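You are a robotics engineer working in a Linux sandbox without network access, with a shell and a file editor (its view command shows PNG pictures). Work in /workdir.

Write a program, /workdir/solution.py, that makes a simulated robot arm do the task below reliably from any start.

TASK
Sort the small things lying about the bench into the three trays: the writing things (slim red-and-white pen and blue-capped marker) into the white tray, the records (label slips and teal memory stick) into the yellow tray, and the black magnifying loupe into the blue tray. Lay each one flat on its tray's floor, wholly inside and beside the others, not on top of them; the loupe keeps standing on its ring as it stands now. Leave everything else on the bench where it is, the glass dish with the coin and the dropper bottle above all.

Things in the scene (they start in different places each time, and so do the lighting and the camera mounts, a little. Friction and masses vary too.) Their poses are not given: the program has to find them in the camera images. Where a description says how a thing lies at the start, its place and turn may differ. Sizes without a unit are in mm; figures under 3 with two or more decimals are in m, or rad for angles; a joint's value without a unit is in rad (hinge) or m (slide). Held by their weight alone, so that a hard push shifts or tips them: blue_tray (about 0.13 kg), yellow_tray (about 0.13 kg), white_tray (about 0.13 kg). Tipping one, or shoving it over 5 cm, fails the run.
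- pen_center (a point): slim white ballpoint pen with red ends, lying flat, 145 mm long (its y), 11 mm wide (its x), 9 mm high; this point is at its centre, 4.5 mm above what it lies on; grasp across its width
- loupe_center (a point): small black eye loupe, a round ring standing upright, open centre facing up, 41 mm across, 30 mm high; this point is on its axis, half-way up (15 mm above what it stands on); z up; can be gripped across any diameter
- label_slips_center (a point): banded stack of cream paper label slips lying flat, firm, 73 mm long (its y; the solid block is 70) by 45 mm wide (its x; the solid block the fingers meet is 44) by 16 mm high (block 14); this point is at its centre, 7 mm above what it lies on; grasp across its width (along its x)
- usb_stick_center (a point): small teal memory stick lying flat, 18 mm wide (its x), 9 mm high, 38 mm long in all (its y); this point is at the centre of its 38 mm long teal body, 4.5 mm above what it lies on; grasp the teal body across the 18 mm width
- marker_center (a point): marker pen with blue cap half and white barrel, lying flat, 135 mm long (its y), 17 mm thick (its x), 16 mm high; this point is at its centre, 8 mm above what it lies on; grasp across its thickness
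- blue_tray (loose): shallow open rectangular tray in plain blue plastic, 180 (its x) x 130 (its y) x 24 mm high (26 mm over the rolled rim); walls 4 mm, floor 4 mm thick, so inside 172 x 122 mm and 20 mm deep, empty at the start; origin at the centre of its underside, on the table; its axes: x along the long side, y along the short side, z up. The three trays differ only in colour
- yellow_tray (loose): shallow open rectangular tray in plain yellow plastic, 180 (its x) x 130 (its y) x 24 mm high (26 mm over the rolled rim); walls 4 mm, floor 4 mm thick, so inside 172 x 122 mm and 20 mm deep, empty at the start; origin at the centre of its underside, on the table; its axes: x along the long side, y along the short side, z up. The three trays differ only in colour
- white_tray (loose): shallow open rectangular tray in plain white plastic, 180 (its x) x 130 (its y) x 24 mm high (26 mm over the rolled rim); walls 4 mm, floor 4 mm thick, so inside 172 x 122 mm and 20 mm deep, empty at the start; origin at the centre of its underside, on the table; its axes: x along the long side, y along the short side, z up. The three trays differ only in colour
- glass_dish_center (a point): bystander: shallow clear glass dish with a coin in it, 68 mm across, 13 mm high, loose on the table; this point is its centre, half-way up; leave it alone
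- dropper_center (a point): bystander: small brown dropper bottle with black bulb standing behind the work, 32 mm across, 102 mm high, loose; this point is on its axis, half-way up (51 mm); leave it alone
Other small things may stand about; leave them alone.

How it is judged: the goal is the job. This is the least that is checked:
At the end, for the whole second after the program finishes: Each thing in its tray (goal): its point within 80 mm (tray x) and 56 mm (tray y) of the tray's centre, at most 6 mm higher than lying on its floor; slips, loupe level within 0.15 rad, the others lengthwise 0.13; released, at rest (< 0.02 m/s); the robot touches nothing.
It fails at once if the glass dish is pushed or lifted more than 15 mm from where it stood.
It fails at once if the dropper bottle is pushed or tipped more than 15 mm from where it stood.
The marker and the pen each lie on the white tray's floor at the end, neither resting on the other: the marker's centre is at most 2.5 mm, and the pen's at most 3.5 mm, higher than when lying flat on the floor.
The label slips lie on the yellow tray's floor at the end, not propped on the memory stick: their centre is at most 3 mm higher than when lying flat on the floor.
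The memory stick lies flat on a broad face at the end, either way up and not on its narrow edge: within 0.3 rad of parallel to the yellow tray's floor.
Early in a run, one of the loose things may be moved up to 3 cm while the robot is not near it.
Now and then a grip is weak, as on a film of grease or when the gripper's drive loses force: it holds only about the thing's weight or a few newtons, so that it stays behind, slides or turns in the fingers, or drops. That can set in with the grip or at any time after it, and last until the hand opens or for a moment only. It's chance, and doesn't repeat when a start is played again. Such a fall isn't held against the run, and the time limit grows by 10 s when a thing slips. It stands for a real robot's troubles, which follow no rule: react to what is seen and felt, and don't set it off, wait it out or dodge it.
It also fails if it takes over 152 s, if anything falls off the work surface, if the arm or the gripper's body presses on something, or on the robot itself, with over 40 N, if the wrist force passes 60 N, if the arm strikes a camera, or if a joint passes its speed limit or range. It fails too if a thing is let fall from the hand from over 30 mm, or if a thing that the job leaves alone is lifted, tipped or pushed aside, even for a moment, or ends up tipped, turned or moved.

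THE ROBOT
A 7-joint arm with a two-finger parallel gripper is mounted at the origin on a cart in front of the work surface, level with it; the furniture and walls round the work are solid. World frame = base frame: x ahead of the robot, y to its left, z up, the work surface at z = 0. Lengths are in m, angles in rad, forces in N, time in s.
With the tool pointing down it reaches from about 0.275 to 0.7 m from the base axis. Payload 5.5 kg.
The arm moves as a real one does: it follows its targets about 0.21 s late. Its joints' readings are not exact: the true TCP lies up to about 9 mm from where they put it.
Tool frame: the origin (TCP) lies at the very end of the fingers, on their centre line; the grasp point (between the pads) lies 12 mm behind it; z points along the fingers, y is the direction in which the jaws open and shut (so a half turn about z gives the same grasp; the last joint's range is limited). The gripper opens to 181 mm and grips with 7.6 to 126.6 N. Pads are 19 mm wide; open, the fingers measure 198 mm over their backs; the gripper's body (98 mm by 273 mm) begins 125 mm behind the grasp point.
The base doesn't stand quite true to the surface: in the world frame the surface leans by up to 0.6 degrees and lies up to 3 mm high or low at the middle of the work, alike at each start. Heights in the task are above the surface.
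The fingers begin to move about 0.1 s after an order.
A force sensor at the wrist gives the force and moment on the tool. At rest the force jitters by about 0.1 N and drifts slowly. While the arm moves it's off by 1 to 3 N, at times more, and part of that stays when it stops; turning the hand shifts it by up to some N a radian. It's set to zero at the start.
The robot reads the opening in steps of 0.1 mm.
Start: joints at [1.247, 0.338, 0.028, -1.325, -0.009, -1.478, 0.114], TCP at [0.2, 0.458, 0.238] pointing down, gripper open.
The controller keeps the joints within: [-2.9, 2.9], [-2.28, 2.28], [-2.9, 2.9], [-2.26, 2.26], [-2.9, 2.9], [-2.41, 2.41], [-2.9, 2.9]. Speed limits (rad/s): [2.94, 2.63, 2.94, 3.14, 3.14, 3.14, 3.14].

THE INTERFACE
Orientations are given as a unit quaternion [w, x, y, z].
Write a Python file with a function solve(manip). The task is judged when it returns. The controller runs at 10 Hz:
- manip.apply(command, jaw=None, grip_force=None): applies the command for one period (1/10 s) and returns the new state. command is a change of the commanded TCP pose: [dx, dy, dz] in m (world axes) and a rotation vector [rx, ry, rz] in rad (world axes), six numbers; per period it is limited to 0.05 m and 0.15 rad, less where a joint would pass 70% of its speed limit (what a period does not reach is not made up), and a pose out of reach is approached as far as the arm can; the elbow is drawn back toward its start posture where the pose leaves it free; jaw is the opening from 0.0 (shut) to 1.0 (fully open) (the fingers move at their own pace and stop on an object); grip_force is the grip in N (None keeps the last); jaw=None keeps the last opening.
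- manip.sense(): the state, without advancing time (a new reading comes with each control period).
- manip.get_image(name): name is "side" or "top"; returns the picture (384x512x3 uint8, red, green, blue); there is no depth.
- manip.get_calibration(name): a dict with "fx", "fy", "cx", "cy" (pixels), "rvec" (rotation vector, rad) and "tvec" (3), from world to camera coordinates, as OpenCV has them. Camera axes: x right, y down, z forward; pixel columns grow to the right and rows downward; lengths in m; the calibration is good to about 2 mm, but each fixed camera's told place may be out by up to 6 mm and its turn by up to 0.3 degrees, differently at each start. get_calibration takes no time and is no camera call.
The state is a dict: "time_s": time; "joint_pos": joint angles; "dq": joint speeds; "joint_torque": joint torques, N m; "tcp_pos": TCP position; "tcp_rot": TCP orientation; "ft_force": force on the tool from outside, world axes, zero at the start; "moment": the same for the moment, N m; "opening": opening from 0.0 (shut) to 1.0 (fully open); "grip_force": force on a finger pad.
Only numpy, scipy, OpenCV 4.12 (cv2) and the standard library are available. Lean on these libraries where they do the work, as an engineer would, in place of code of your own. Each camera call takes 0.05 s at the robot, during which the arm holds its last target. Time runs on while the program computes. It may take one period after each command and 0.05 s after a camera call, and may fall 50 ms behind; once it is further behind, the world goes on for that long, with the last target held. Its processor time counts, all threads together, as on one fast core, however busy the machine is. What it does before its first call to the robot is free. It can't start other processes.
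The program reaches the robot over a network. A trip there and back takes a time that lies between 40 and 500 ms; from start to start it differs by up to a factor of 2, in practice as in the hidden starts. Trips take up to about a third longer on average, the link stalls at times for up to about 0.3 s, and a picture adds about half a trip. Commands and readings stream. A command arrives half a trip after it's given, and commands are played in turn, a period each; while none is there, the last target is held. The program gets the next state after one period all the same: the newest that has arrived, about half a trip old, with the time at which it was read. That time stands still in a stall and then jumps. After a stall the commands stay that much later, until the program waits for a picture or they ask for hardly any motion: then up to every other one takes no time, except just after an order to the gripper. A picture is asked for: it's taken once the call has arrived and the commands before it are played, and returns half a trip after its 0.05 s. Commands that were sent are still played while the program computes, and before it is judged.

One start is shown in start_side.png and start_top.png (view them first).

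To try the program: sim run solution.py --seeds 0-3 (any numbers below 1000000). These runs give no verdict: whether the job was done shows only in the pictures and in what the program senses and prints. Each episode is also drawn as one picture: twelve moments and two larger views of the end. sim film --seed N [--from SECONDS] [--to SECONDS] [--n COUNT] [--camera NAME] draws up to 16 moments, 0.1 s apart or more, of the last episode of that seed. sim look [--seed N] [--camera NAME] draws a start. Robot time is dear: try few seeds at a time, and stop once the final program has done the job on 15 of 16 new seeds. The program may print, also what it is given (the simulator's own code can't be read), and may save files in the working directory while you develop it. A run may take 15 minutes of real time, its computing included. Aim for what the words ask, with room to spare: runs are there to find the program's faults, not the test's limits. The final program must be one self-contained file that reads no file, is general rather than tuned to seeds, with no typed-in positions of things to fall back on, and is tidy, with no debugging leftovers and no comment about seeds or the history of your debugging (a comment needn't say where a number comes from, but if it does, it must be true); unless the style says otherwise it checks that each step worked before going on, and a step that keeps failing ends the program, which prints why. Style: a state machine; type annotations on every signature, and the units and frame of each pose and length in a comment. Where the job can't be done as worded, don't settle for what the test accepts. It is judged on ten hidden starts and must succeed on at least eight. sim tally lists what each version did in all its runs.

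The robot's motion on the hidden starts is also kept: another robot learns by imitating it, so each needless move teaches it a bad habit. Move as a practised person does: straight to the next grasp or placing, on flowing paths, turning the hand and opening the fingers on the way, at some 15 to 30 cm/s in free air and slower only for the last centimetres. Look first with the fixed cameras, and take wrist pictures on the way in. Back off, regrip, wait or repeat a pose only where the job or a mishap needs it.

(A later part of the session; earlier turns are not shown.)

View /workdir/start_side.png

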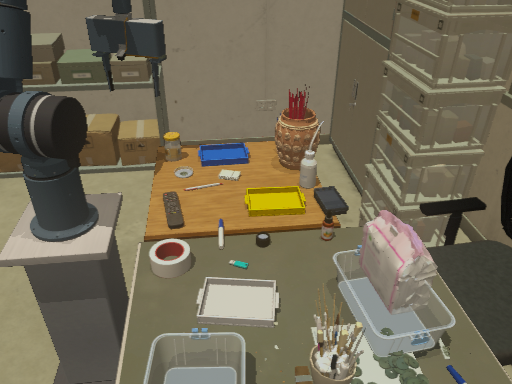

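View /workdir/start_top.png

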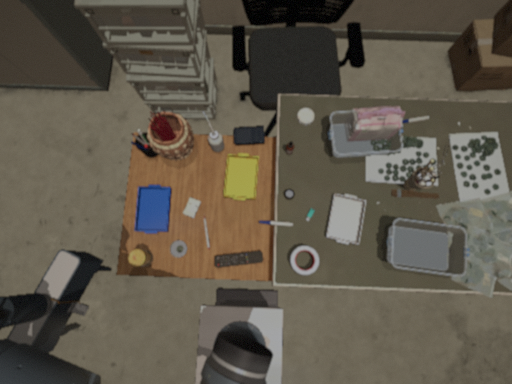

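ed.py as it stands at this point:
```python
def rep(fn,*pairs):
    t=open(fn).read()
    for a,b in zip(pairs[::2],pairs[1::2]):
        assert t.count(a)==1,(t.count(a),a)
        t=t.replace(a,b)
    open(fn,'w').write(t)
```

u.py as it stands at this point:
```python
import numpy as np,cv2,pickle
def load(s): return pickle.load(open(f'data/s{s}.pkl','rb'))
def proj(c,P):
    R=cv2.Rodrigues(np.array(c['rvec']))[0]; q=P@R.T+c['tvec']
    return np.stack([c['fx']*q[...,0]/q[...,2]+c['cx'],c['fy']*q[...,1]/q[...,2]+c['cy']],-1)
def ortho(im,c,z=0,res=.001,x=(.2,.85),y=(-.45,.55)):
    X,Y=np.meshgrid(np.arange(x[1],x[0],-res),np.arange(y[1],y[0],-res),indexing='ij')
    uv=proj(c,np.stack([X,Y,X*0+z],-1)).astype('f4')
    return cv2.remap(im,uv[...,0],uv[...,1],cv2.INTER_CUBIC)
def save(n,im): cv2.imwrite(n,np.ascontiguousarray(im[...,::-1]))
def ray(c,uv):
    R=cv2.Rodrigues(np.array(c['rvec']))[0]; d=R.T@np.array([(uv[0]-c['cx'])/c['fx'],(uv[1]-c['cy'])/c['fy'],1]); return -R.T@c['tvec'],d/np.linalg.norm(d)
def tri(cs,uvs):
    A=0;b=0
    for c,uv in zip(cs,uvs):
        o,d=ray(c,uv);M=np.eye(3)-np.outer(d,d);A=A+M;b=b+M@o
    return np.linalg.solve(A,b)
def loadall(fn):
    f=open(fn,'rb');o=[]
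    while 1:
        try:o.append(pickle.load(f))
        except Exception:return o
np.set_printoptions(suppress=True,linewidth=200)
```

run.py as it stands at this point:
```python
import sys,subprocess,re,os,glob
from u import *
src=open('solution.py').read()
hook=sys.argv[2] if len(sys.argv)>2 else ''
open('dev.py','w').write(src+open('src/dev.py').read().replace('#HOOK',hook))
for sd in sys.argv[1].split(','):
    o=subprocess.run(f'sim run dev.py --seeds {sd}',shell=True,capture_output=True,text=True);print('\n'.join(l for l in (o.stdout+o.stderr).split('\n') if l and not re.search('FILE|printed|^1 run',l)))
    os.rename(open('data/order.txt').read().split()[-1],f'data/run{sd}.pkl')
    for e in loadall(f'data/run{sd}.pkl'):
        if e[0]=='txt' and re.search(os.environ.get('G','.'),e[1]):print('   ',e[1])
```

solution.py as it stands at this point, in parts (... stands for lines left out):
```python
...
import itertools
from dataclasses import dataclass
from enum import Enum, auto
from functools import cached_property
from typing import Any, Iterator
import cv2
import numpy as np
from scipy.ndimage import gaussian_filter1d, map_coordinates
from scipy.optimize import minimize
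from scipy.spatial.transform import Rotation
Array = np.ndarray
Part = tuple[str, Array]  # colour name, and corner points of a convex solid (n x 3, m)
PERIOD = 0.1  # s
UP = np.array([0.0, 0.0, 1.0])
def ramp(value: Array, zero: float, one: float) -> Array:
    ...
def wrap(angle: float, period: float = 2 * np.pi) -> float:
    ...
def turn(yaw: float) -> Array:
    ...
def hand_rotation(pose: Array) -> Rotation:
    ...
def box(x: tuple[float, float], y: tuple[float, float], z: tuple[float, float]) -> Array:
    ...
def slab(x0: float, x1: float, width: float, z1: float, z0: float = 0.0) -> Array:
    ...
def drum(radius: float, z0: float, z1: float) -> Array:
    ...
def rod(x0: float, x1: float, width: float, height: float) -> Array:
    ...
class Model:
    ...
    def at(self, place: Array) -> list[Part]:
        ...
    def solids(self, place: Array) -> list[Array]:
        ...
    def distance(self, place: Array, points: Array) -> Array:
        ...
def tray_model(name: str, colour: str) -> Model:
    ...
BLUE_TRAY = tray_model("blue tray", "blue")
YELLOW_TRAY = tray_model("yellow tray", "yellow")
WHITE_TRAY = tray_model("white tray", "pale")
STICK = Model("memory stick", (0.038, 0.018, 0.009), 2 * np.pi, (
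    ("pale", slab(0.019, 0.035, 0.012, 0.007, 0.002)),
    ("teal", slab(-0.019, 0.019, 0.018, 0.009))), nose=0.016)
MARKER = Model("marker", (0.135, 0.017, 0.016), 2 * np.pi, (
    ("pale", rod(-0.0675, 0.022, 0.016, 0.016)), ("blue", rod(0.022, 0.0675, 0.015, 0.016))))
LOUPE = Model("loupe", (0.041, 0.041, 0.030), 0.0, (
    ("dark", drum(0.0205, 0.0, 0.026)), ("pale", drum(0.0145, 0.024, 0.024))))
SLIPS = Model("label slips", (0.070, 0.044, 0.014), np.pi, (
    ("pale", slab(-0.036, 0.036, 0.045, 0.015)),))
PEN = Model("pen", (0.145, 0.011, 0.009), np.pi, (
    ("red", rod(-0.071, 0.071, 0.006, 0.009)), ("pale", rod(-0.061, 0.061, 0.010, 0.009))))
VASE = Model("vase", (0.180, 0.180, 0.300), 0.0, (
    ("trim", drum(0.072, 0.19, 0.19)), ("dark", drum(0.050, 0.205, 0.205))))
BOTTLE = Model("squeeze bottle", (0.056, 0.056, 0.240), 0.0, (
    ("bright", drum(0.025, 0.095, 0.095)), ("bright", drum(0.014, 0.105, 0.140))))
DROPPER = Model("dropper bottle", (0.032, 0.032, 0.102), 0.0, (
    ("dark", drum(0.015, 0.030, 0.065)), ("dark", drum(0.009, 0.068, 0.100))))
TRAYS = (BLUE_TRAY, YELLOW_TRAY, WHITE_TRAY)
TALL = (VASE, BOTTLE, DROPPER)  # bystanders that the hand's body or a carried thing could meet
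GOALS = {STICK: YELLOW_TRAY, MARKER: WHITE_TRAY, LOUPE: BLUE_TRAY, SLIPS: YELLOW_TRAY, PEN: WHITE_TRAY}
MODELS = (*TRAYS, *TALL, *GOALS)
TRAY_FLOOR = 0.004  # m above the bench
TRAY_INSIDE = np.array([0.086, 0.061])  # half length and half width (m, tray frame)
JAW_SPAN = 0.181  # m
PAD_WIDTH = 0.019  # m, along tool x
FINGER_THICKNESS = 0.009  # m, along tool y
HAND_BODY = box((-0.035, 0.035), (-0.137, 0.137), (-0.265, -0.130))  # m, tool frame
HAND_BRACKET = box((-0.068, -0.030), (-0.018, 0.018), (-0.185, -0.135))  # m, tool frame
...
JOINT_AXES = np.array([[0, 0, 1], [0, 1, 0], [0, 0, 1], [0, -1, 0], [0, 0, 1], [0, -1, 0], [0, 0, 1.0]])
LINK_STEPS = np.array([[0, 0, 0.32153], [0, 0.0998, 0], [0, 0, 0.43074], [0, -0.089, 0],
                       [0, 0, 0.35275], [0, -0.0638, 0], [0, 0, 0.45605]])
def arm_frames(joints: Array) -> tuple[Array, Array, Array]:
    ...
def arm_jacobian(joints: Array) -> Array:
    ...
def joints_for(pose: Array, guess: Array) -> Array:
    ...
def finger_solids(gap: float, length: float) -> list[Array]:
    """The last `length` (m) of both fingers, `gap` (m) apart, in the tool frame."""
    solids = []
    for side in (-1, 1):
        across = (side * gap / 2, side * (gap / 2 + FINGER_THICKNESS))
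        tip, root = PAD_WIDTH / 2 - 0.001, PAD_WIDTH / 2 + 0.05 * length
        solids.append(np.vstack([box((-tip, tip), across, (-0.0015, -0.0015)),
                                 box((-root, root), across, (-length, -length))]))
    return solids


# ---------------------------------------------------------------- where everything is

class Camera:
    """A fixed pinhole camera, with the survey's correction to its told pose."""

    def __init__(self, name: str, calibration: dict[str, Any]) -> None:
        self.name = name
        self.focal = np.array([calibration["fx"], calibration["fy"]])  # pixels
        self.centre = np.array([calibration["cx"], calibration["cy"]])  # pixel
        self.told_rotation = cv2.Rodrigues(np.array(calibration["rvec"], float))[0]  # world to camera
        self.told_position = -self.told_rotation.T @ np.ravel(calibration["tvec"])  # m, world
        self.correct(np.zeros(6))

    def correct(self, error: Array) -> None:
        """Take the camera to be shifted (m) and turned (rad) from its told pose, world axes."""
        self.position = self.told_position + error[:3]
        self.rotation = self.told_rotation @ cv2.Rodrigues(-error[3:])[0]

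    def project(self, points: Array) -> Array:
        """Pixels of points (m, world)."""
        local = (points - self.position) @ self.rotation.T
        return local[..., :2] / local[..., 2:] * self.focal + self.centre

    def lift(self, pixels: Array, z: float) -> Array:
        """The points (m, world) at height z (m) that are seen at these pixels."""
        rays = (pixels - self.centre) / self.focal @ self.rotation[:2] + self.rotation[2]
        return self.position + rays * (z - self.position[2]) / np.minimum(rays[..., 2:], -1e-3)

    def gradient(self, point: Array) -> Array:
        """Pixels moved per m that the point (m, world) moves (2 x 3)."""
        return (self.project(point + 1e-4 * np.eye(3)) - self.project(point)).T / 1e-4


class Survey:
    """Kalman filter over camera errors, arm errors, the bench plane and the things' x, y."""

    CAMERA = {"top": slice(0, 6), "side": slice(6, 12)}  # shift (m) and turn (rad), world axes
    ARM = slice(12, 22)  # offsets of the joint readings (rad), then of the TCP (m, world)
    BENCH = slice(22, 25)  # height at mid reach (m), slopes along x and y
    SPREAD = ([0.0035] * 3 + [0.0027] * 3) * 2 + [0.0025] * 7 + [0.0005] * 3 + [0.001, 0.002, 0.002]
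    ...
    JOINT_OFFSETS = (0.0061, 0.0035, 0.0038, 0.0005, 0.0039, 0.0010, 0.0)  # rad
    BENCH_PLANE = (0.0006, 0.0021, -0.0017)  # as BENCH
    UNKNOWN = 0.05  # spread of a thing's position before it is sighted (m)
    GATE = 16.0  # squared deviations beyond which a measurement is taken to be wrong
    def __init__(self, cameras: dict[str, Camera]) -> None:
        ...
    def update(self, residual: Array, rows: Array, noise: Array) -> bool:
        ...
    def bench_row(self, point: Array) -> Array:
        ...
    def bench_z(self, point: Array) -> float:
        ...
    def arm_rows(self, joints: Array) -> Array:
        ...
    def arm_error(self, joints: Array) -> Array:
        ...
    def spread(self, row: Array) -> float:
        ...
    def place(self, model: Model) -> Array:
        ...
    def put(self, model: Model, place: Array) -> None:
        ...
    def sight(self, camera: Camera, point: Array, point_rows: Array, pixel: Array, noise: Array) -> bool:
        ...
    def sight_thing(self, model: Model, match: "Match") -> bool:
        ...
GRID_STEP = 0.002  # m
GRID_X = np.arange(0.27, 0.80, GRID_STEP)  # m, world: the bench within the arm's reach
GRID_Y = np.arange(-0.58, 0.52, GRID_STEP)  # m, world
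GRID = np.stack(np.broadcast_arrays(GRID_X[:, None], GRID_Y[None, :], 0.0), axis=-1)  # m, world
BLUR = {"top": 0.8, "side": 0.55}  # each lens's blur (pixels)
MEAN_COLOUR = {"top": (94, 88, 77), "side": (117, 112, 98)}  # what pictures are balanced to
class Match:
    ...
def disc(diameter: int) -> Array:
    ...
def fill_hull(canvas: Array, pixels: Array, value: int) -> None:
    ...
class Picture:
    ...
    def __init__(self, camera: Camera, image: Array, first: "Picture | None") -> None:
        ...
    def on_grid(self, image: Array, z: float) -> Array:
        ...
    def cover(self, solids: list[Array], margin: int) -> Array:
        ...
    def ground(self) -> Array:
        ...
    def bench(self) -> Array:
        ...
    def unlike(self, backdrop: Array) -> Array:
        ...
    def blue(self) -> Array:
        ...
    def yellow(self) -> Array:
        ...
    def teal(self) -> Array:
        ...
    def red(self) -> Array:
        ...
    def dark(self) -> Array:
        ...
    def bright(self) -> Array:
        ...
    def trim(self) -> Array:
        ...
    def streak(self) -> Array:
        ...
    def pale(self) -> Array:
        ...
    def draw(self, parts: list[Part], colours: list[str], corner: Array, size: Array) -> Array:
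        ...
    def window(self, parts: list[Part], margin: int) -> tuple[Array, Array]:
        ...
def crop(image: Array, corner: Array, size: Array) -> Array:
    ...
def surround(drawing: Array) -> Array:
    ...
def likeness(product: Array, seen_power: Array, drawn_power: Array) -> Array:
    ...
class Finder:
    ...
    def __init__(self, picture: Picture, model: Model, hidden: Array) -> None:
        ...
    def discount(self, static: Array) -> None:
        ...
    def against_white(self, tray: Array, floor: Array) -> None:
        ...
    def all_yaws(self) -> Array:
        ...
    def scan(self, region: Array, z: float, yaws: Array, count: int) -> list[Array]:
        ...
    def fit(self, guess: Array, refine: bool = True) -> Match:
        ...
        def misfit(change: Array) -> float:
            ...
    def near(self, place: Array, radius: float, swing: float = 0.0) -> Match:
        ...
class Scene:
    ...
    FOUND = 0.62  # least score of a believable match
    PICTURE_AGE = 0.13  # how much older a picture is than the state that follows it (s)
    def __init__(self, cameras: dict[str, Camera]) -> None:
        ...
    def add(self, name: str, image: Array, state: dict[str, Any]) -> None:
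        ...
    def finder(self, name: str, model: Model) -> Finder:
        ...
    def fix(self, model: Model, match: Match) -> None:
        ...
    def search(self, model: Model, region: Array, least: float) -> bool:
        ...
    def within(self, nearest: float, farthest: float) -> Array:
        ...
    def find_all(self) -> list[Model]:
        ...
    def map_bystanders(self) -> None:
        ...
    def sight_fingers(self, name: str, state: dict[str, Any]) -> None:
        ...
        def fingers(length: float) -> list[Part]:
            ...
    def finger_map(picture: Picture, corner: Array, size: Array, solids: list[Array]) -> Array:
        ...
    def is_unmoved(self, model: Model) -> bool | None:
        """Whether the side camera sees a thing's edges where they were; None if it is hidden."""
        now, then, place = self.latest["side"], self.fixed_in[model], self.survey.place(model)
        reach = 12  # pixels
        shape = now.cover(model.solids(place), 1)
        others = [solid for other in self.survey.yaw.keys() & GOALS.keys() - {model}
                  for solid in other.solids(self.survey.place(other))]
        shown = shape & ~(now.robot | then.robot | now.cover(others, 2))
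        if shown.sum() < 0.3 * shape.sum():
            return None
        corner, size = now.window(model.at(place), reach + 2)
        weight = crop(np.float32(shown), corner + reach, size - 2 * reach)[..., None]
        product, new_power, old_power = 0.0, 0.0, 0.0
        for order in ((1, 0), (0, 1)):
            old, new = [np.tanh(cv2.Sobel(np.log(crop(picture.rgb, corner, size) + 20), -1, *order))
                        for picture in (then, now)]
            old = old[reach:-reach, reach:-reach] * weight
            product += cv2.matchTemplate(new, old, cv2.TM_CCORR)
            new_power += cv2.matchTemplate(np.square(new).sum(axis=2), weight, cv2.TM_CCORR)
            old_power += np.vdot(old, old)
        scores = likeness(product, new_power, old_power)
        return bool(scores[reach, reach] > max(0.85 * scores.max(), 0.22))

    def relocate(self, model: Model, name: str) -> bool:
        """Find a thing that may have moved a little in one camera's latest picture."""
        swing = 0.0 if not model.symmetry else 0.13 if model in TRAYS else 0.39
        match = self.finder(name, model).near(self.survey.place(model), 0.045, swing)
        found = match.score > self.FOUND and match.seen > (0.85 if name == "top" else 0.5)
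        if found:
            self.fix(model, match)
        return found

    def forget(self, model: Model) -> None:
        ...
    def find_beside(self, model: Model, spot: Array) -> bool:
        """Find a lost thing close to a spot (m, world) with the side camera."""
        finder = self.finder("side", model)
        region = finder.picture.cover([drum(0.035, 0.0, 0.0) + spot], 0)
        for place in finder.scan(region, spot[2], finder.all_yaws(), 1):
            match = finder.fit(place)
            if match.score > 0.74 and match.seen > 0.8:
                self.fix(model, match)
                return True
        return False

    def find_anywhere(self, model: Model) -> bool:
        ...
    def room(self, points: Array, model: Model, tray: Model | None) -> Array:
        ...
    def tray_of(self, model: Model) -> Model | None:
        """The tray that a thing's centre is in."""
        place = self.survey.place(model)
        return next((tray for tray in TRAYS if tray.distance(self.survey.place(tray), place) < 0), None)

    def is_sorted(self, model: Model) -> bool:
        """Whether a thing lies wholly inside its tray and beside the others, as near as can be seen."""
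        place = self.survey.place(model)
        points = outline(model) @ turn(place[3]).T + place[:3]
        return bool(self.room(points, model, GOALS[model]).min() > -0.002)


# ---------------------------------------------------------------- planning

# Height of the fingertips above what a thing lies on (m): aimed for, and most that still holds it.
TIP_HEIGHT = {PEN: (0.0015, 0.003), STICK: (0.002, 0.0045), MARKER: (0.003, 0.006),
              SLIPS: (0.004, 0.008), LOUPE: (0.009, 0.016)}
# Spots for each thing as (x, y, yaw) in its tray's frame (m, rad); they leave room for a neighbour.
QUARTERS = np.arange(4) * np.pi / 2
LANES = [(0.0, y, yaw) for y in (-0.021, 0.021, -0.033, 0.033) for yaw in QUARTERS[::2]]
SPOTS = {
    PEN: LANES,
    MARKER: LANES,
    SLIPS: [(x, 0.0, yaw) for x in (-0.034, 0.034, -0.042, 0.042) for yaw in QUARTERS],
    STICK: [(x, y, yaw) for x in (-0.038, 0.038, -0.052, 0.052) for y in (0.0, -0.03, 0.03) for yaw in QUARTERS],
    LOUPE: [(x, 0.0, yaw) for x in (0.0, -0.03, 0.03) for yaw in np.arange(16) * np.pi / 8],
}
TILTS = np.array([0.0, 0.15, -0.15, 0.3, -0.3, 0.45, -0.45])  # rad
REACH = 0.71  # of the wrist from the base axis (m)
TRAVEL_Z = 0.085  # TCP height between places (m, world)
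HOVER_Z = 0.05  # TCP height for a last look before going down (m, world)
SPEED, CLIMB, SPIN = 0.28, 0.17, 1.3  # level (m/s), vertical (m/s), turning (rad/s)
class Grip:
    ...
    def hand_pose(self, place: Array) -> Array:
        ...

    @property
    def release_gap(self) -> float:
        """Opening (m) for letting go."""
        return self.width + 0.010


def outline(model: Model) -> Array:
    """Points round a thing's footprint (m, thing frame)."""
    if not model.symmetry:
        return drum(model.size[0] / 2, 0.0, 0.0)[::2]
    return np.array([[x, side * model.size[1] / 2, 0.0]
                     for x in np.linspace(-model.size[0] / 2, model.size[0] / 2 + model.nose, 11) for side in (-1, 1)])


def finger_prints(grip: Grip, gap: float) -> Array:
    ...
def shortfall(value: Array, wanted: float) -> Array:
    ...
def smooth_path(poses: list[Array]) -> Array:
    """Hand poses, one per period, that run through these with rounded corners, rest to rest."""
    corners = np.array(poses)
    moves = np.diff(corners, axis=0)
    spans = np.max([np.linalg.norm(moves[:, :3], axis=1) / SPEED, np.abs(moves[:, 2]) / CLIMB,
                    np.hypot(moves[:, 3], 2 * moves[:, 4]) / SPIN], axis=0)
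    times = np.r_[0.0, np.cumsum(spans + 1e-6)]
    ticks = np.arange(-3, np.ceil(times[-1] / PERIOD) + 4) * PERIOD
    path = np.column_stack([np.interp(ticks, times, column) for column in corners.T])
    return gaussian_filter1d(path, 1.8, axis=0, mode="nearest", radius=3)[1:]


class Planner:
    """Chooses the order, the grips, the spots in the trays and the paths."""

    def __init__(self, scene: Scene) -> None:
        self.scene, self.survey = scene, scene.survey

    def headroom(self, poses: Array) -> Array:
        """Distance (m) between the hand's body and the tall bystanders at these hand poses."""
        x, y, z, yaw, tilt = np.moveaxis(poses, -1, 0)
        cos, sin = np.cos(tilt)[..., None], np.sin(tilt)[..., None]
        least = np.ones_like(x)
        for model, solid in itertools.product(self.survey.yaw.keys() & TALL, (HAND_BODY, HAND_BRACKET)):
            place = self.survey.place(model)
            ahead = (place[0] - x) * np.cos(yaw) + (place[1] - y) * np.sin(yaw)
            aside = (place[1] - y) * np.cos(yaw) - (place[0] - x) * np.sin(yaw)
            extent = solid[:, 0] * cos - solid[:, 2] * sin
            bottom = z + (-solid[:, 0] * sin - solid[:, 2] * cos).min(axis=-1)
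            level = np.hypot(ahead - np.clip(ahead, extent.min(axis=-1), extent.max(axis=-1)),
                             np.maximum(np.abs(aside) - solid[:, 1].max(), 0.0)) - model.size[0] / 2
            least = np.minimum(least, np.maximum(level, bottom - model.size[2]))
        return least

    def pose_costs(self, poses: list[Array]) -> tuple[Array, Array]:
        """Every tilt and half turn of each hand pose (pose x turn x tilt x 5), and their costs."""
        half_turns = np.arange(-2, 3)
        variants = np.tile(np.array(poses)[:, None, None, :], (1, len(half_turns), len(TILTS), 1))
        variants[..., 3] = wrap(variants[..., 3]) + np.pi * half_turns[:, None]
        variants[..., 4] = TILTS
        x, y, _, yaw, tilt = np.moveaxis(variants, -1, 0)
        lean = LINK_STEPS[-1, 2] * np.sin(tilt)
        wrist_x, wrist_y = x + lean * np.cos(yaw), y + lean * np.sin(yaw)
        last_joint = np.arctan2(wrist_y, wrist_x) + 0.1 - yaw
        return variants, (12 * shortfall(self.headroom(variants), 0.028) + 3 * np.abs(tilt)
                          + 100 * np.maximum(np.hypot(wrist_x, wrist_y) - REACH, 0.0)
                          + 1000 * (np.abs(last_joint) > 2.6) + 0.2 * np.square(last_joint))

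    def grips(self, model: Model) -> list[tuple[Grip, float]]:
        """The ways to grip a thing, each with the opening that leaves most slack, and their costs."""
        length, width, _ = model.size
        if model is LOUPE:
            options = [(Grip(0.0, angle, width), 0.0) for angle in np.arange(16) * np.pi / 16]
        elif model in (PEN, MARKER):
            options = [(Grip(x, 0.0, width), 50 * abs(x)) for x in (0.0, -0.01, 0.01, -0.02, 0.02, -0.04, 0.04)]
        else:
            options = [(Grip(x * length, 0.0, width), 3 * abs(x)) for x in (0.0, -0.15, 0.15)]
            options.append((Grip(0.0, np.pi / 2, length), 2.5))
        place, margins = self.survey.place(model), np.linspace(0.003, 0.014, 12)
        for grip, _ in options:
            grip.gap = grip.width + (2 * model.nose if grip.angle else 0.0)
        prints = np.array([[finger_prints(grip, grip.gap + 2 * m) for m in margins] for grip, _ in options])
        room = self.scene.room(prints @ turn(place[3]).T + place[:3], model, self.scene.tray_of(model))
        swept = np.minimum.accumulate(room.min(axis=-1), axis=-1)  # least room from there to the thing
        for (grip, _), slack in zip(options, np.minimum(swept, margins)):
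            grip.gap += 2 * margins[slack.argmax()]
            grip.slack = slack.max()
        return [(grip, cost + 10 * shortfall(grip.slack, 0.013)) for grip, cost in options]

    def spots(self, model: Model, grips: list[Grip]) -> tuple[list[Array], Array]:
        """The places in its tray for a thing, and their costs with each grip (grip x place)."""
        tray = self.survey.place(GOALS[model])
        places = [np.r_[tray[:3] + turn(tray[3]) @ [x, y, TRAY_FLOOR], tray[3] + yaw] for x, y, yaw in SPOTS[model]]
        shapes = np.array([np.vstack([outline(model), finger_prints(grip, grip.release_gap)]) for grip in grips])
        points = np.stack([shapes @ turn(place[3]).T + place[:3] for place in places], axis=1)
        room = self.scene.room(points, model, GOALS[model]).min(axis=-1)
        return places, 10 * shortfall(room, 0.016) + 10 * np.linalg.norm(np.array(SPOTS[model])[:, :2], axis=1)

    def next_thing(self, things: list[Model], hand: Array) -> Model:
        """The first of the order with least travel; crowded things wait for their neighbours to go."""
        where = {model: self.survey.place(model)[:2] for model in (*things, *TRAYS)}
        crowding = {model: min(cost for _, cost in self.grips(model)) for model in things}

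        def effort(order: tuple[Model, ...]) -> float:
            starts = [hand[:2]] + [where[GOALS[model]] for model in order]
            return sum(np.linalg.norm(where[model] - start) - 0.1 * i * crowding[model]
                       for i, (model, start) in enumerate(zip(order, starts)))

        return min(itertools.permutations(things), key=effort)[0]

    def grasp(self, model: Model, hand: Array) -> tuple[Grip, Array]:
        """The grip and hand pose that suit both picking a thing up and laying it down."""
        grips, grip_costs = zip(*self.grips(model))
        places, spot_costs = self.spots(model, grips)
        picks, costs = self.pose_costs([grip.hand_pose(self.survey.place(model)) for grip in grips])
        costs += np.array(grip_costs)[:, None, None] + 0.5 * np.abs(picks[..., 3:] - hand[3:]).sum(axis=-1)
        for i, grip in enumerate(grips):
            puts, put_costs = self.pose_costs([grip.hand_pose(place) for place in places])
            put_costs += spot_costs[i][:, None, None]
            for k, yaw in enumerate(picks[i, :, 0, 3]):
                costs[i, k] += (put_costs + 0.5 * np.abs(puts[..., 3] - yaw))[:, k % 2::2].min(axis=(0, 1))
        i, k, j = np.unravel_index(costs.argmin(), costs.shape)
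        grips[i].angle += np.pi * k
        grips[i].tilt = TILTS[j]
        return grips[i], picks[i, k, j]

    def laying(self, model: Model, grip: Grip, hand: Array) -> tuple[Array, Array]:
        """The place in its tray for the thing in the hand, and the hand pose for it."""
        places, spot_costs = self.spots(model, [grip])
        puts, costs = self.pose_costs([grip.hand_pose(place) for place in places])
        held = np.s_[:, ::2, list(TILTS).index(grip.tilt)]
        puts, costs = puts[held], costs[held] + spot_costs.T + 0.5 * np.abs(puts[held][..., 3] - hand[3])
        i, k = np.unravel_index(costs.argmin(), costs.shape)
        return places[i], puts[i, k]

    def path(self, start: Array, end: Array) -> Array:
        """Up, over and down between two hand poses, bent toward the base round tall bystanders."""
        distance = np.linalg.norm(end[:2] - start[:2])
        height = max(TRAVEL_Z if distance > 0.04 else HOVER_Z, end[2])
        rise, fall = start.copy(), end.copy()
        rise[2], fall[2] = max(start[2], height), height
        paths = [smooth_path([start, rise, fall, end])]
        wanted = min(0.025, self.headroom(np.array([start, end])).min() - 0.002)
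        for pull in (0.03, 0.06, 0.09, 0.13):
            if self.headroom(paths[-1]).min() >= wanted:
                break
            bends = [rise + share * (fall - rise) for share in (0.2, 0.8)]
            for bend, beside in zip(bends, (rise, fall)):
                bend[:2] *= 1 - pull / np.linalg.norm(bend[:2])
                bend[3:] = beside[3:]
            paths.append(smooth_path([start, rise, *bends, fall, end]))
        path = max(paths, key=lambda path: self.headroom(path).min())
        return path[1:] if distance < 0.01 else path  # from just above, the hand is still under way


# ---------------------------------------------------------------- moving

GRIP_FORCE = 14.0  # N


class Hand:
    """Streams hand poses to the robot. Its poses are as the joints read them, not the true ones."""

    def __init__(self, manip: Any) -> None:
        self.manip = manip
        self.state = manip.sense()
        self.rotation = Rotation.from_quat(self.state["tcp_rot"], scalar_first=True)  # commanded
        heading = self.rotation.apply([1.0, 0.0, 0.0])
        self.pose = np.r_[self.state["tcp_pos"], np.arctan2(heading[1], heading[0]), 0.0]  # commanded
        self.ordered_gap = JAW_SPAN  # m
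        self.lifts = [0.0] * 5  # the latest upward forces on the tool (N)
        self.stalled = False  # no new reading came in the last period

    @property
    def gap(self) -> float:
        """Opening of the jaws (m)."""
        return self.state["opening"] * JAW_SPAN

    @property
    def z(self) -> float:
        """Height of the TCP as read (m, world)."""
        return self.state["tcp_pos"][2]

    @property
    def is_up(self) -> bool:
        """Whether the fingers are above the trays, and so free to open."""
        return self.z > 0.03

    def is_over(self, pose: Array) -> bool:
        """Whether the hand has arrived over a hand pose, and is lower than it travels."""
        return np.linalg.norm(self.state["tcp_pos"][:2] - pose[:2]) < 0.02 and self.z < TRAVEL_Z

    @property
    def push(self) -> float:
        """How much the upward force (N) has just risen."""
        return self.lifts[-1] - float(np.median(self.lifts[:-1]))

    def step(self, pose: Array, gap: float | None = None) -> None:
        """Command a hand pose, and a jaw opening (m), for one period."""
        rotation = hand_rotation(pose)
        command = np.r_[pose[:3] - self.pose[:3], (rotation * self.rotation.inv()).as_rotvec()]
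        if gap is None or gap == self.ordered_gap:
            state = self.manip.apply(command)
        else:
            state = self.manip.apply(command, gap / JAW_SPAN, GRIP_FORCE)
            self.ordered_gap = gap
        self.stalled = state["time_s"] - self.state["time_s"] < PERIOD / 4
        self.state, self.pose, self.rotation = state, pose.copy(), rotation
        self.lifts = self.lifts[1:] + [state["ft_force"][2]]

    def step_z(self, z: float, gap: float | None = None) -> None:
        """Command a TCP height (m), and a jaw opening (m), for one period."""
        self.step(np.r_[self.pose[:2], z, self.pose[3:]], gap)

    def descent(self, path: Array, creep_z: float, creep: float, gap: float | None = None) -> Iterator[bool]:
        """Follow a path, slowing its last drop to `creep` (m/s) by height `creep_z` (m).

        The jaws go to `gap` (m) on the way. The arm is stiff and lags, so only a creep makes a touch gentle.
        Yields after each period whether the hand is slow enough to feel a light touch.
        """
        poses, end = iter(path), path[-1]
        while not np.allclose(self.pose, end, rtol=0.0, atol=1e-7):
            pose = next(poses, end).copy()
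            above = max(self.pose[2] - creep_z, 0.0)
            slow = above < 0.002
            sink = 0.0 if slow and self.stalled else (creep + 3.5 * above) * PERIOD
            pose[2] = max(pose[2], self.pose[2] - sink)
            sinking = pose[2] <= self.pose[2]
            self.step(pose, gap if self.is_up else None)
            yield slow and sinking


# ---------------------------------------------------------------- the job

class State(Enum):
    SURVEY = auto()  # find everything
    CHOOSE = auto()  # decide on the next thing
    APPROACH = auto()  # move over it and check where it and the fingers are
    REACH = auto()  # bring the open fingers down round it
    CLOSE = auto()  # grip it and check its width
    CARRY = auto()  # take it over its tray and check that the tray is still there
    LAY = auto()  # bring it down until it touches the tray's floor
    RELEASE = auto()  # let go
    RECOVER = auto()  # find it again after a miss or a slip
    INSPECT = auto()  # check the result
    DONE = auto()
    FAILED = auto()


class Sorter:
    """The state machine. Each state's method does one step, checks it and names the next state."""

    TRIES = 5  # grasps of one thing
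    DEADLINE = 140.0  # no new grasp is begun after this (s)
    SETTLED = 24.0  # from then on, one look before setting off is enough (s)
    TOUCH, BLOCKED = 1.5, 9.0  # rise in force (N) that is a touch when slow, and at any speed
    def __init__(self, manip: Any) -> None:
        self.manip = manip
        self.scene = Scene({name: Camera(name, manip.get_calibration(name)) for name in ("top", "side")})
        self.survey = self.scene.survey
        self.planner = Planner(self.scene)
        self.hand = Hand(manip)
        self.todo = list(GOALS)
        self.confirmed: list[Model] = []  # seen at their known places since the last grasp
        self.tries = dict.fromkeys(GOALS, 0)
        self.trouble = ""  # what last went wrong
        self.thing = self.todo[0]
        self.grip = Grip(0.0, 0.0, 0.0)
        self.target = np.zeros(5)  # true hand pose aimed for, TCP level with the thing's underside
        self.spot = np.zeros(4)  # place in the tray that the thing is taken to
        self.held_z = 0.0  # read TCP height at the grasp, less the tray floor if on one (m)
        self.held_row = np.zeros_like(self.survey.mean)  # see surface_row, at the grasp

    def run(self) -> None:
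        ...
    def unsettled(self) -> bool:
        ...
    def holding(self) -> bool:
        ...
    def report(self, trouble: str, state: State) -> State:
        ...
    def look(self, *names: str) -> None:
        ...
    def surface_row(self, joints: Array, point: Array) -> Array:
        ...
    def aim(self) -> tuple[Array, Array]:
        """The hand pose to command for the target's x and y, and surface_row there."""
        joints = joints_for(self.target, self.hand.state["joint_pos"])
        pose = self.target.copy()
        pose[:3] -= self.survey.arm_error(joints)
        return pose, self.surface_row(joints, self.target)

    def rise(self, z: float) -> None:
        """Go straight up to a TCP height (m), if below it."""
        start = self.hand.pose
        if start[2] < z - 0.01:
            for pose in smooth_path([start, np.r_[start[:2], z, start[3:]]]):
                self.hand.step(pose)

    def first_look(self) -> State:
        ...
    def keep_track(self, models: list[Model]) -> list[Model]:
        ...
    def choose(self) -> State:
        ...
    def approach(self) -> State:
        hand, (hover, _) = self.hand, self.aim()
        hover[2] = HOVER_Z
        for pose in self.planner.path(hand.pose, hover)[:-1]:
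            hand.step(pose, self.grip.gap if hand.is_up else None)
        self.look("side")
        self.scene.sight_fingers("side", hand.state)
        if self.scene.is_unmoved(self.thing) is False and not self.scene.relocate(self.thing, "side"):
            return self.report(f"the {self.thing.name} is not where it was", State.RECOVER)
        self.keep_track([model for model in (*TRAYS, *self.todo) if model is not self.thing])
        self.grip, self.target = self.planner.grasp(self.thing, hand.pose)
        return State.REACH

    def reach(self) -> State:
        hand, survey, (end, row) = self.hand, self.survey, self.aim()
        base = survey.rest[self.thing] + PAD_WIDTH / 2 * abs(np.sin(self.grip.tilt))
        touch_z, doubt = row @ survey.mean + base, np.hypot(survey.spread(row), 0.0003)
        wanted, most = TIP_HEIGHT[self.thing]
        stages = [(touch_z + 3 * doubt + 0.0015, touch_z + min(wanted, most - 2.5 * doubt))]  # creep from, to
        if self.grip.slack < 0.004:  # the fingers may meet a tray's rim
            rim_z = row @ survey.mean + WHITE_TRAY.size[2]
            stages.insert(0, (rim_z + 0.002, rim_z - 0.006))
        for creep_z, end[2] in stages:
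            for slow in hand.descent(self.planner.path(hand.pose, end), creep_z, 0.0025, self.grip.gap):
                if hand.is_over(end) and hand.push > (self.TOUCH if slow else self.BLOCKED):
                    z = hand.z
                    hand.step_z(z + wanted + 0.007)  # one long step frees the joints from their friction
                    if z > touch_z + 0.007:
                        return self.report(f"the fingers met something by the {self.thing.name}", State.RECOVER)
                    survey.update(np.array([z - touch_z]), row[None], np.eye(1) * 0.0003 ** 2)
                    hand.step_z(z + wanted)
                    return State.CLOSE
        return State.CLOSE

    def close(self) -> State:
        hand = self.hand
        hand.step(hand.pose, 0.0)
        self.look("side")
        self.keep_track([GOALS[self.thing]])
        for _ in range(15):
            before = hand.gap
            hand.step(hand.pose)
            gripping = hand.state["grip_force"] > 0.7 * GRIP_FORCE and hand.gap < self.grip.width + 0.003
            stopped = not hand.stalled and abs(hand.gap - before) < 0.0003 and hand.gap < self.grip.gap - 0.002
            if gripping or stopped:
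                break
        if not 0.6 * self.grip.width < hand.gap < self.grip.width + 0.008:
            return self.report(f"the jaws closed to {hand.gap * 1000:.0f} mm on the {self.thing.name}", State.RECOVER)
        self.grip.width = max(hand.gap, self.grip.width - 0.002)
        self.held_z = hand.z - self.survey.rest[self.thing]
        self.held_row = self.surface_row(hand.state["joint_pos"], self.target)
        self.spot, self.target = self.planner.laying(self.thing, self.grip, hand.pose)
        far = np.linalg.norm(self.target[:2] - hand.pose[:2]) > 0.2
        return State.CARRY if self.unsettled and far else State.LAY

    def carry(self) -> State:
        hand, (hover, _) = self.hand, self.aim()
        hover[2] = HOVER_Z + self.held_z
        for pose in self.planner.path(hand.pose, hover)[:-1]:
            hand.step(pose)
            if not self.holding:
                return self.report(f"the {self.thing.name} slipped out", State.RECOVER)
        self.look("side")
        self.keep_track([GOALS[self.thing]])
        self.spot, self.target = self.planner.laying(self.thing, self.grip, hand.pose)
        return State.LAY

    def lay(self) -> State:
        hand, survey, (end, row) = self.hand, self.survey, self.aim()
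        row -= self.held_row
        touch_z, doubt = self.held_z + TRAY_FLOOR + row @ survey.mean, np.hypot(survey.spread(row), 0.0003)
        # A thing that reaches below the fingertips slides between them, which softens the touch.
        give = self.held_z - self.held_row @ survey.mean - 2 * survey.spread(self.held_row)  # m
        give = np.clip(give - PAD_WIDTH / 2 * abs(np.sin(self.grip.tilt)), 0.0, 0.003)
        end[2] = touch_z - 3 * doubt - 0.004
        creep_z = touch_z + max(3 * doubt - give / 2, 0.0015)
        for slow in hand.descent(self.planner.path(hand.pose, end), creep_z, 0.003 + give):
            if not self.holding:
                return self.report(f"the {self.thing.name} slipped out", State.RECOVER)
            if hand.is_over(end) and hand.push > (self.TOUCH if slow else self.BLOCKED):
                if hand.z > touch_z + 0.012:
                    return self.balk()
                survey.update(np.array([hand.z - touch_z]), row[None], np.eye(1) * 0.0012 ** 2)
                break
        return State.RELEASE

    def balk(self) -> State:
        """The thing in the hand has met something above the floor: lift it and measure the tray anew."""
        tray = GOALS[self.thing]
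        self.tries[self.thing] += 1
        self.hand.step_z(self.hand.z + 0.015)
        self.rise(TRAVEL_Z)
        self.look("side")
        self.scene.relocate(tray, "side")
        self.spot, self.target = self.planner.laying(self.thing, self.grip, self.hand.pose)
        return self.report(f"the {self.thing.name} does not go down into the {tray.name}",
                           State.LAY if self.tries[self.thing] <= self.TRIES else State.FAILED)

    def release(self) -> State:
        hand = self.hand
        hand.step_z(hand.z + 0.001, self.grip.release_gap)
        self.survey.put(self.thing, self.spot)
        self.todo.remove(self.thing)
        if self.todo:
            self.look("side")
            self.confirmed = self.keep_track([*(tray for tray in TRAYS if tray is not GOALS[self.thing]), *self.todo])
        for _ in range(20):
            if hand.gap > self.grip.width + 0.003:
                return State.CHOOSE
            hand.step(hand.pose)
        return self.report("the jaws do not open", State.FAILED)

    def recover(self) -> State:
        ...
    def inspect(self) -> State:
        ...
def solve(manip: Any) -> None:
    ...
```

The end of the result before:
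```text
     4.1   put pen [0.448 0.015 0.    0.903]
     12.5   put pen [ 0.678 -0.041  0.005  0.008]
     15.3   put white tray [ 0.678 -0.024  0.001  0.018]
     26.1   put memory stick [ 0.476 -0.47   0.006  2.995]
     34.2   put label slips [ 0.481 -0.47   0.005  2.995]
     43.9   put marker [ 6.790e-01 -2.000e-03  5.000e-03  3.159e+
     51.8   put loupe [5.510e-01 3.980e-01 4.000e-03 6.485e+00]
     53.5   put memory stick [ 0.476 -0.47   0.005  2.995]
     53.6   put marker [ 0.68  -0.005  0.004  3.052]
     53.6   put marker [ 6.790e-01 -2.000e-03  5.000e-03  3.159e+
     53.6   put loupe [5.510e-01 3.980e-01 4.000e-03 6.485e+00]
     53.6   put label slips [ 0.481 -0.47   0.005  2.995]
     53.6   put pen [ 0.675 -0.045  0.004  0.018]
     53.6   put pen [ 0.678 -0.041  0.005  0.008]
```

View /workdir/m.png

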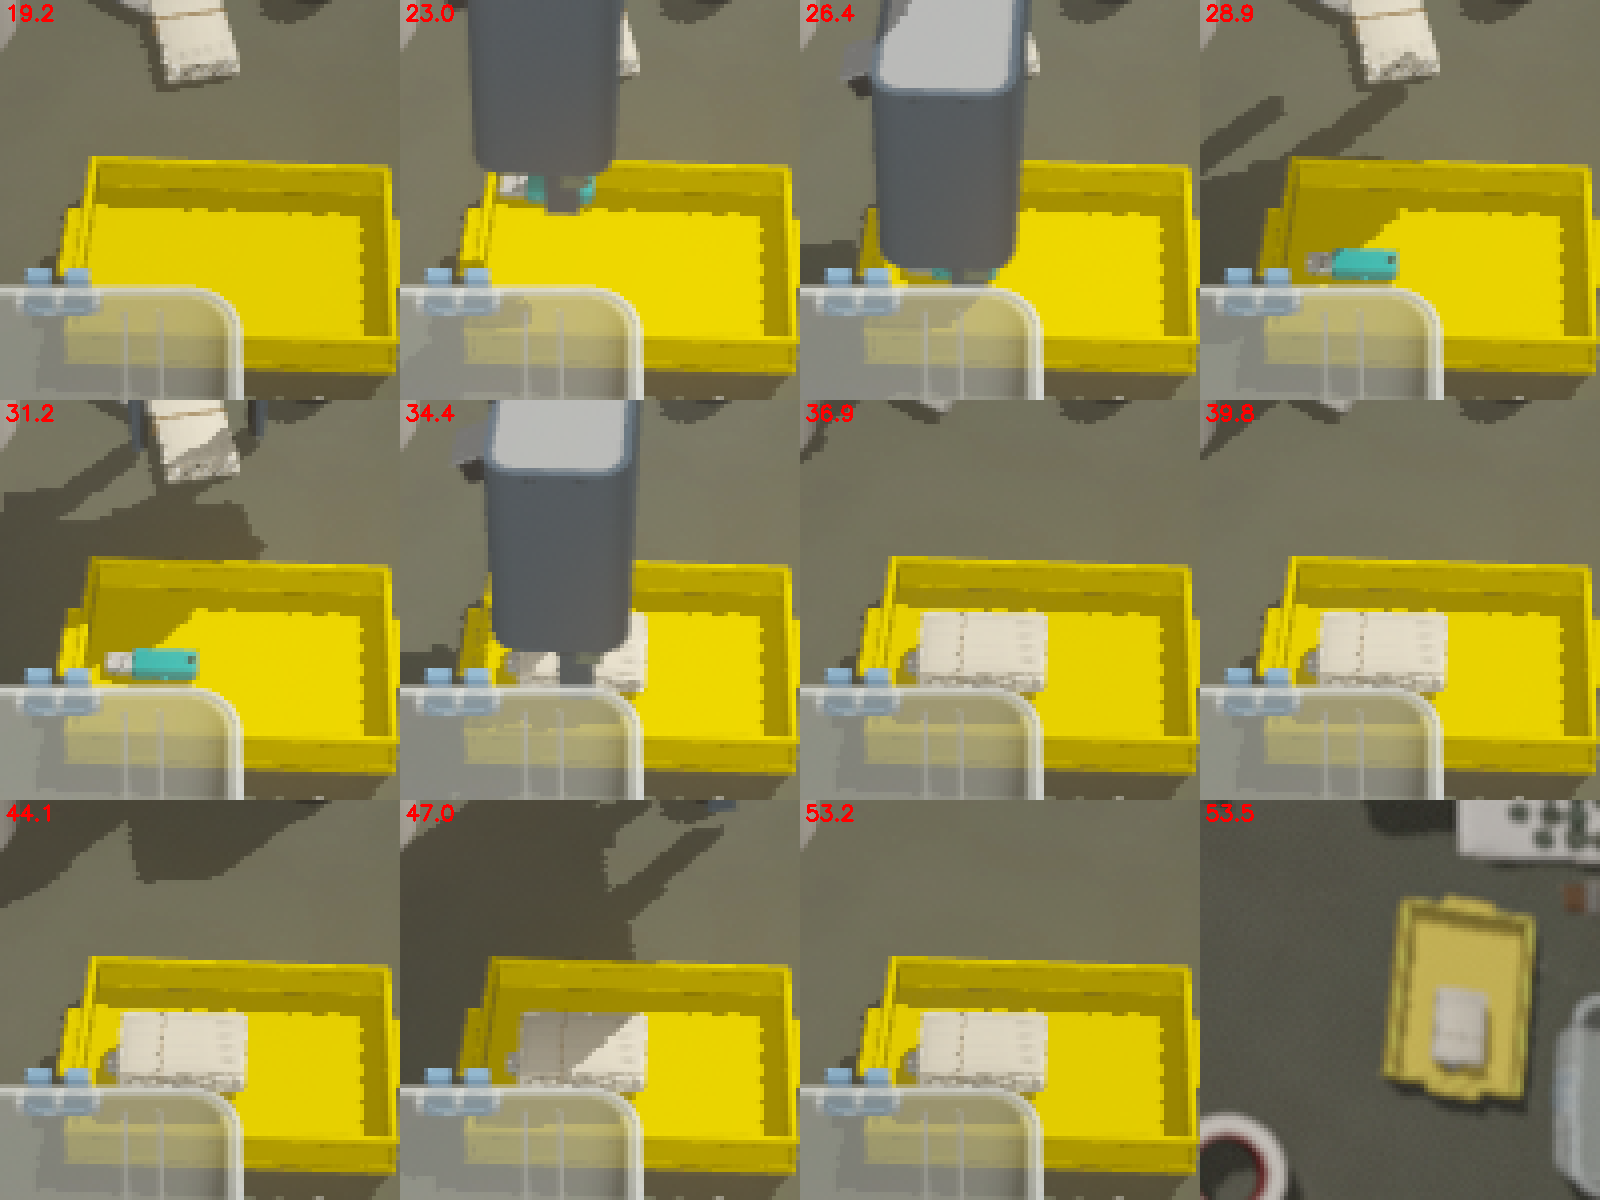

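```bash
cd /workdir; python3 - <<'E'
from ed import rep
t=open('solution.py').read().replace('outline(model','footprint(model');open('solution.py','w').write(t)
rep('solution.py','''"""Points round a thing's footprint (m, thing frame)."""''','''"""Points all over a thing's footprint (m, thing frame)."""''',
'return drum(model.size[0] / 2, 0.0, 0.0)[::2]','return np.vstack([drum(model.size[0] / 2, 0.0, 0.0)[::2], np.zeros(3)])','11) for side in (-1, 1)])','11) for side in (-1, 0, 1)])',
'[0.0025] * 7 + [0.0005] * 3 + [0.001, 0.002, 0.002]','[0.0018] * 7 + [0.0005] * 3 + [0.0005, 0.0015, 0.0005]',
'''PEN: (0.0015, 0.003), STICK: (0.002, 0.0045), MARKER: (0.003, 0.006),
              SLIPS: (0.004, 0.008)''','''PEN: (0.0017, 0.003), STICK: (0.0023, 0.0045), MARKER: (0.003, 0.0055),
              SLIPS: (0.0045, 0.0085)''',
'''        stages = [(touch_z + 3 * doubt + 0.0015, touch_z + min(wanted, most - 2.5 * doubt))]  # creep from, to
''','''        # The fingers feel for the surface only while its height is too uncertain for this thing.
        stop = wanted if wanted + 2.5 * doubt < most else -4 * doubt - 0.003
        stages = [(touch_z + max(3 * doubt + 0.0005, wanted - 0.001), touch_z + stop)]  # creep from, to
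''',
'max(3 * doubt - give / 2, 0.0015)','max(3 * doubt - give / 2, 0.0005)',
'''                if hand.z > touch_z + 0.012:
                    return self.balk()
                survey.update(np.array([hand.z - touch_z]), row[None], np.eye(1) * 0.0012 ** 2)
''','''                # A slightly early touch is on a neighbour, or else the thing has slid in the fingers.
                early = hand.z - touch_z
                if early > 0.013 or (early > 0.006 and not self.bad_spots):
                    return self.balk()
                survey.update(np.array([early]), row[None], np.eye(1) * 0.0012 ** 2)
''',
'''lift it and measure the tray anew."""''','''lift it, look, and try another spot."""''',
'''        self.hand.step_z(self.hand.z + 0.015)
        self.rise(TRAVEL_Z)
        self.look("side")
        self.scene.relocate(tray, "side")
        self.spot, self.target = self.planner.laying(self.thing, self.grip, self.hand.pose)
''','''        self.bad_spots.append(self.spot)
        self.hand.step_z(self.hand.z + 0.010)
        self.rise(HOVER_Z)
        self.look("side")
        self.keep_track([tray])
        self.plan_laying()
''',
'''        self.spot, self.target = self.planner.laying(self.thing, self.grip, hand.pose)
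        far =''','''        self.bad_spots = []
        self.plan_laying()
        far =''',
'''        self.spot, self.target = self.planner.laying(self.thing, self.grip, hand.pose)
        return State.LAY''','''        self.plan_laying()
        return State.LAY''',
'''    def rise(self''','''    def plan_laying(self) -> None:
        """Aim for the best spot in its tray for the thing in the hand."""
        self.spot, self.target = self.planner.laying(self.thing, self.grip, self.hand.pose, self.bad_spots)

    def rise(self''',
'''        self.held_z = 0.0''','''        self.bad_spots: list[Array] = []  # places where it would not go down
        self.held_z = 0.0''',
'''hand: Array) -> tuple[Array, Array]:
        """The place in its tray for the thing in the hand, and the hand pose for it."""
        places, spot_costs = self.spots(model, [grip])
''','''hand: Array, shunned: list[Array]) -> tuple[Array, Array]:
        """The place in its tray for the thing in the hand, not a shunned one, and the hand pose for it."""
        places, spot_costs = self.spots(model, [grip])
        for place in shunned:
            spot_costs += 20 * (np.linalg.norm(np.array(places)[:, :2] - place[:2], axis=1) < 0.006)
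''',
'hand.step_z(hand.z + 0.001, self.grip.release_gap)','hand.step_z(hand.z + 0.0015, self.grip.release_gap)',
'SETTLED = 24.0','SETTLED = 12.0',
'''        height = max(TRAVEL_Z if''','''        if distance < 0.01:
            return smooth_path([start, end])[1:]  # from just above, the hand is still under way
        height = max(TRAVEL_Z if''',
'''        path = max(paths, key=lambda path: self.headroom(path).min())
        return path[1:] if distance < 0.01 else path  # from just above, the hand is still under way''','''        return max(paths, key=lambda path: self.headroom(path).min())''',
'''        if distance < 0.01:
''','''        if distance < 0.006 and np.abs(end[3:] - start[3:]).max() < 0.1:
''',
'''        return bool(scores[reach, reach] > max(0.85 * scores.max(), 0.22))''','''        in_place, best = scores[reach, reach], scores.max()
        if in_place > max(0.85 * best, 0.3):
            return True
        return False if in_place < 0.15 or best > max(0.5, in_place + 0.2) else None''','None if it is hidden."""','None if it cannot tell."""',
'''        match = self.finder(name, model).near(self.survey.place(model), 0.045, swing)''','''        place = self.survey.place(model)
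        match = self.finder(name, model).near(place, 0.045, swing)''',
'''        if found:
            self.fix(model, match)''','''        if found and (name == "top" or np.linalg.norm(match.place[:2] - place[:2]) > 0.005):
            self.fix(model, match)''',
'''        if self.scene.is_unmoved(self.thing) is False and not self.scene.relocate(self.thing, "side"):''',
'''        unmoved = self.scene.is_unmoved(self.thing)
        if not (unmoved or self.scene.relocate(self.thing, "side") or unmoved is None):''')
E
python3 - <<'E'
from u import *
o=[]
for s in(0,1):
    I=[e[2] for e in loadall(f'data/run{s}.pkl') if e[0]=='im' and e[1]=='side'];o.append(np.hstack([I[-1],cv2.convertScaleAbs(cv2.absdiff(I[0],I[-1]),alpha=3)]))
save('m.png',np.vstack(o))
E
G='upd \[\S+\]|!!!|FIX|MOV|close' python3 run.py 11,9,10,4
```

View /workdir/m.png

```text
seed 11: ran (47.46 s, 1.08 s of it while the program computed)
  peaks (forces smoothed over 0.04 s; joint_speed as a share of its limit): {'wrist_N': 28.43, 'joint_speed': 0.47}
    All five things are in their trays.
seed 11 drawn, picture: /workdir/pics/film_28_11.png
    4.0   MOVED pen [0.444, 0.034, 0.0, 0.894]
    4.0   FIX pen side [0.447, 0.01, 0.0, 0.897] 0.83 1.0
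    7.4   upd [0.36] True 0.0003
    7.9 close -> CARRY pen gap 8.8 z 5.7 
    11.5   upd [-0.36] True 0.0012
    15.7 close -> LAY memory stick gap 17.8 z 6.1 
    20.4   upd [-0.86] True 0.0012
    24.8 close -> LAY label slips gap 44.9 z 9.1 
    27.9   upd [-1.09] True 0.0012
    32.3 close -> LAY marker gap 15.3 z 6.0 
    35.8   upd [-0.45] True 0.0012
    39.4 close -> LAY loupe gap 40.0 z 13.5 
    43.9   upd [-0.32] True 0.0012
    45.9   FIX memory stick top [0.476, -0.473, 0.004, 3.023] 0.71 1.0
    46.0   FIX marker top [0.676, -0.006, 0.004, 3.078] 0.78 1.0
    46.0   FIX label slips top [0.55, -0.482, 0.004, 1.423] 0.96 1.0
    46.1   FIX pen top [0.676, -0.048, 0.004, 0.02] 0.89 1.0
seed 9: ran (53.75 s, 1.41 s of it while the program computed)
  peaks (forces smoothed over 0.04 s; joint_speed as a share of its limit): {'wrist_N': 30.38, 'joint_speed': 0.38}
    16.4 s: the memory stick slipped out
    All five things are in their trays.
seed 9 drawn, picture: /workdir/pics/film_29_9.png
    3.3   MOVED marker [0.389, 0.164, 0.0, 2.899]
    3.3   FIX marker side [0.374, 0.184, 0.0, 2.918] 0.86 1.0
    6.8   upd [0.09] True 0.0003
    7.3 close -> CARRY marker gap 15.4 z 5.9 
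    11.2   upd [-0.2] True 0.0012
    15.6 close -> LAY memory stick gap 17.8 z 5.6 
    16.4 !!! the memory stick slipped out
    20.9   FIX memory stick top [0.655, 0.169, 0.004, 3.792] 0.8 1.0
    24.4 close -> LAY memory stick gap 17.8 z 5.9 
    27.4   upd [-0.28] True 0.0012
    31.3 close -> LAY loupe gap 40.0 z 13.6 
    34.5   upd [-0.76] True 0.0012
    38.1 close -> LAY label slips gap 44.9 z 8.6 
    41.7   upd [0.04] True 0.0012
    45.2   upd [0.26] True 0.0003
    45.8 close -> LAY pen gap 9.1 z 5.2 
    50.3   upd [-0.45] True 0.0012
    52.2   FIX memory stick top [0.651, 0.056, 0.004, 3.318] 0.73 0.98
    52.2   FIX loupe top [0.376, -0.42, 0.004, 0.0] 0.75 1.0
    52.3   FIX label slips top [0.572, 0.043, 0.004, 0.157] 0.97 0.98
seed 10: ran (44.69 s, 1.24 s of it while the program computed)
  peaks (forces smoothed over 0.04 s; joint_speed as a share of its limit): {'wrist_N': 34.07, 'joint_speed': 0.44}
    All five things are in their trays.
seed 10 drawn, picture: /workdir/pics/film_30_10.png
    7.3   upd [0.28] True 0.0003
    8.0 close -> LAY marker gap 15.3 z 6.5 
    10.7   upd [-0.02] True 0.0012
    11.0   MOVED memory stick [0.564, -0.276, 0.001, 3.225]
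    11.2   FIX memory stick top [0.55, -0.266, 0.001, 3.21] 0.94 1.0
    14.9 close -> LAY loupe gap 39.8 z 12.7 
    19.2   upd [-0.87] True 0.0012
    23.0 close -> LAY label slips gap 44.9 z 8.5 
    26.5   upd [-0.12] True 0.0012
    30.1 close -> LAY memory stick gap 17.8 z 6.7 
    33.4   upd [-0.29] True 0.0012
    37.0 close -> LAY pen gap 9.1 z 3.6 
    41.2   upd [-0.26] True 0.0012
    43.2   FIX loupe top [0.488, -0.461, 0.004, 0.0] 0.72 1.0
    43.3   FIX label slips top [0.69, -0.035, 0.004, 0.128] 0.97 1.0
seed 4: ran (45.49 s, 1.19 s of it while the program computed)
  peaks (forces smoothed over 0.04 s; joint_speed as a share of its limit): {'wrist_N': 28.19, 'joint_speed': 0.45}
    All five things are in their trays.
seed 4 drawn, picture: /workdir/pics/film_31_4.png
    7.3   upd [-0.35] True 0.0003
    7.9 close -> CARRY marker gap 15.4 z 2.7 
    10.9   MOVED white tray [0.549, 0.369, 0.0, 3.08]
    11.1   FIX white tray side [0.542, 0.385, 0.0, 3.056] 0.91 0.96
    12.6   upd [-0.1] True 0.0012
    16.0 close -> LAY memory stick gap 37.8 z 5.8 
    19.9   upd [3.01] True 0.0012
    23.6 close -> LAY label slips gap 44.8 z 10.0 
    26.4   upd [-0.5] True 0.0012
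    29.8 close -> LAY loupe gap 39.4 z 13.1 
    33.1   upd [-0.22] True 0.0012
    36.9 close -> LAY pen gap 9.1 z 3.8 
    41.5   upd [-0.53] True 0.0012
    43.9   FIX memory stick top [0.579, -0.332, 0.004, 1.587] 0.71 1.0
    44.0   FIX loupe top [0.624, -0.016, 0.004, 0.0] 0.78 1.0
    44.0   FIX label slips top [0.651, -0.329, 0.004, 0.012] 0.97 1.0
```

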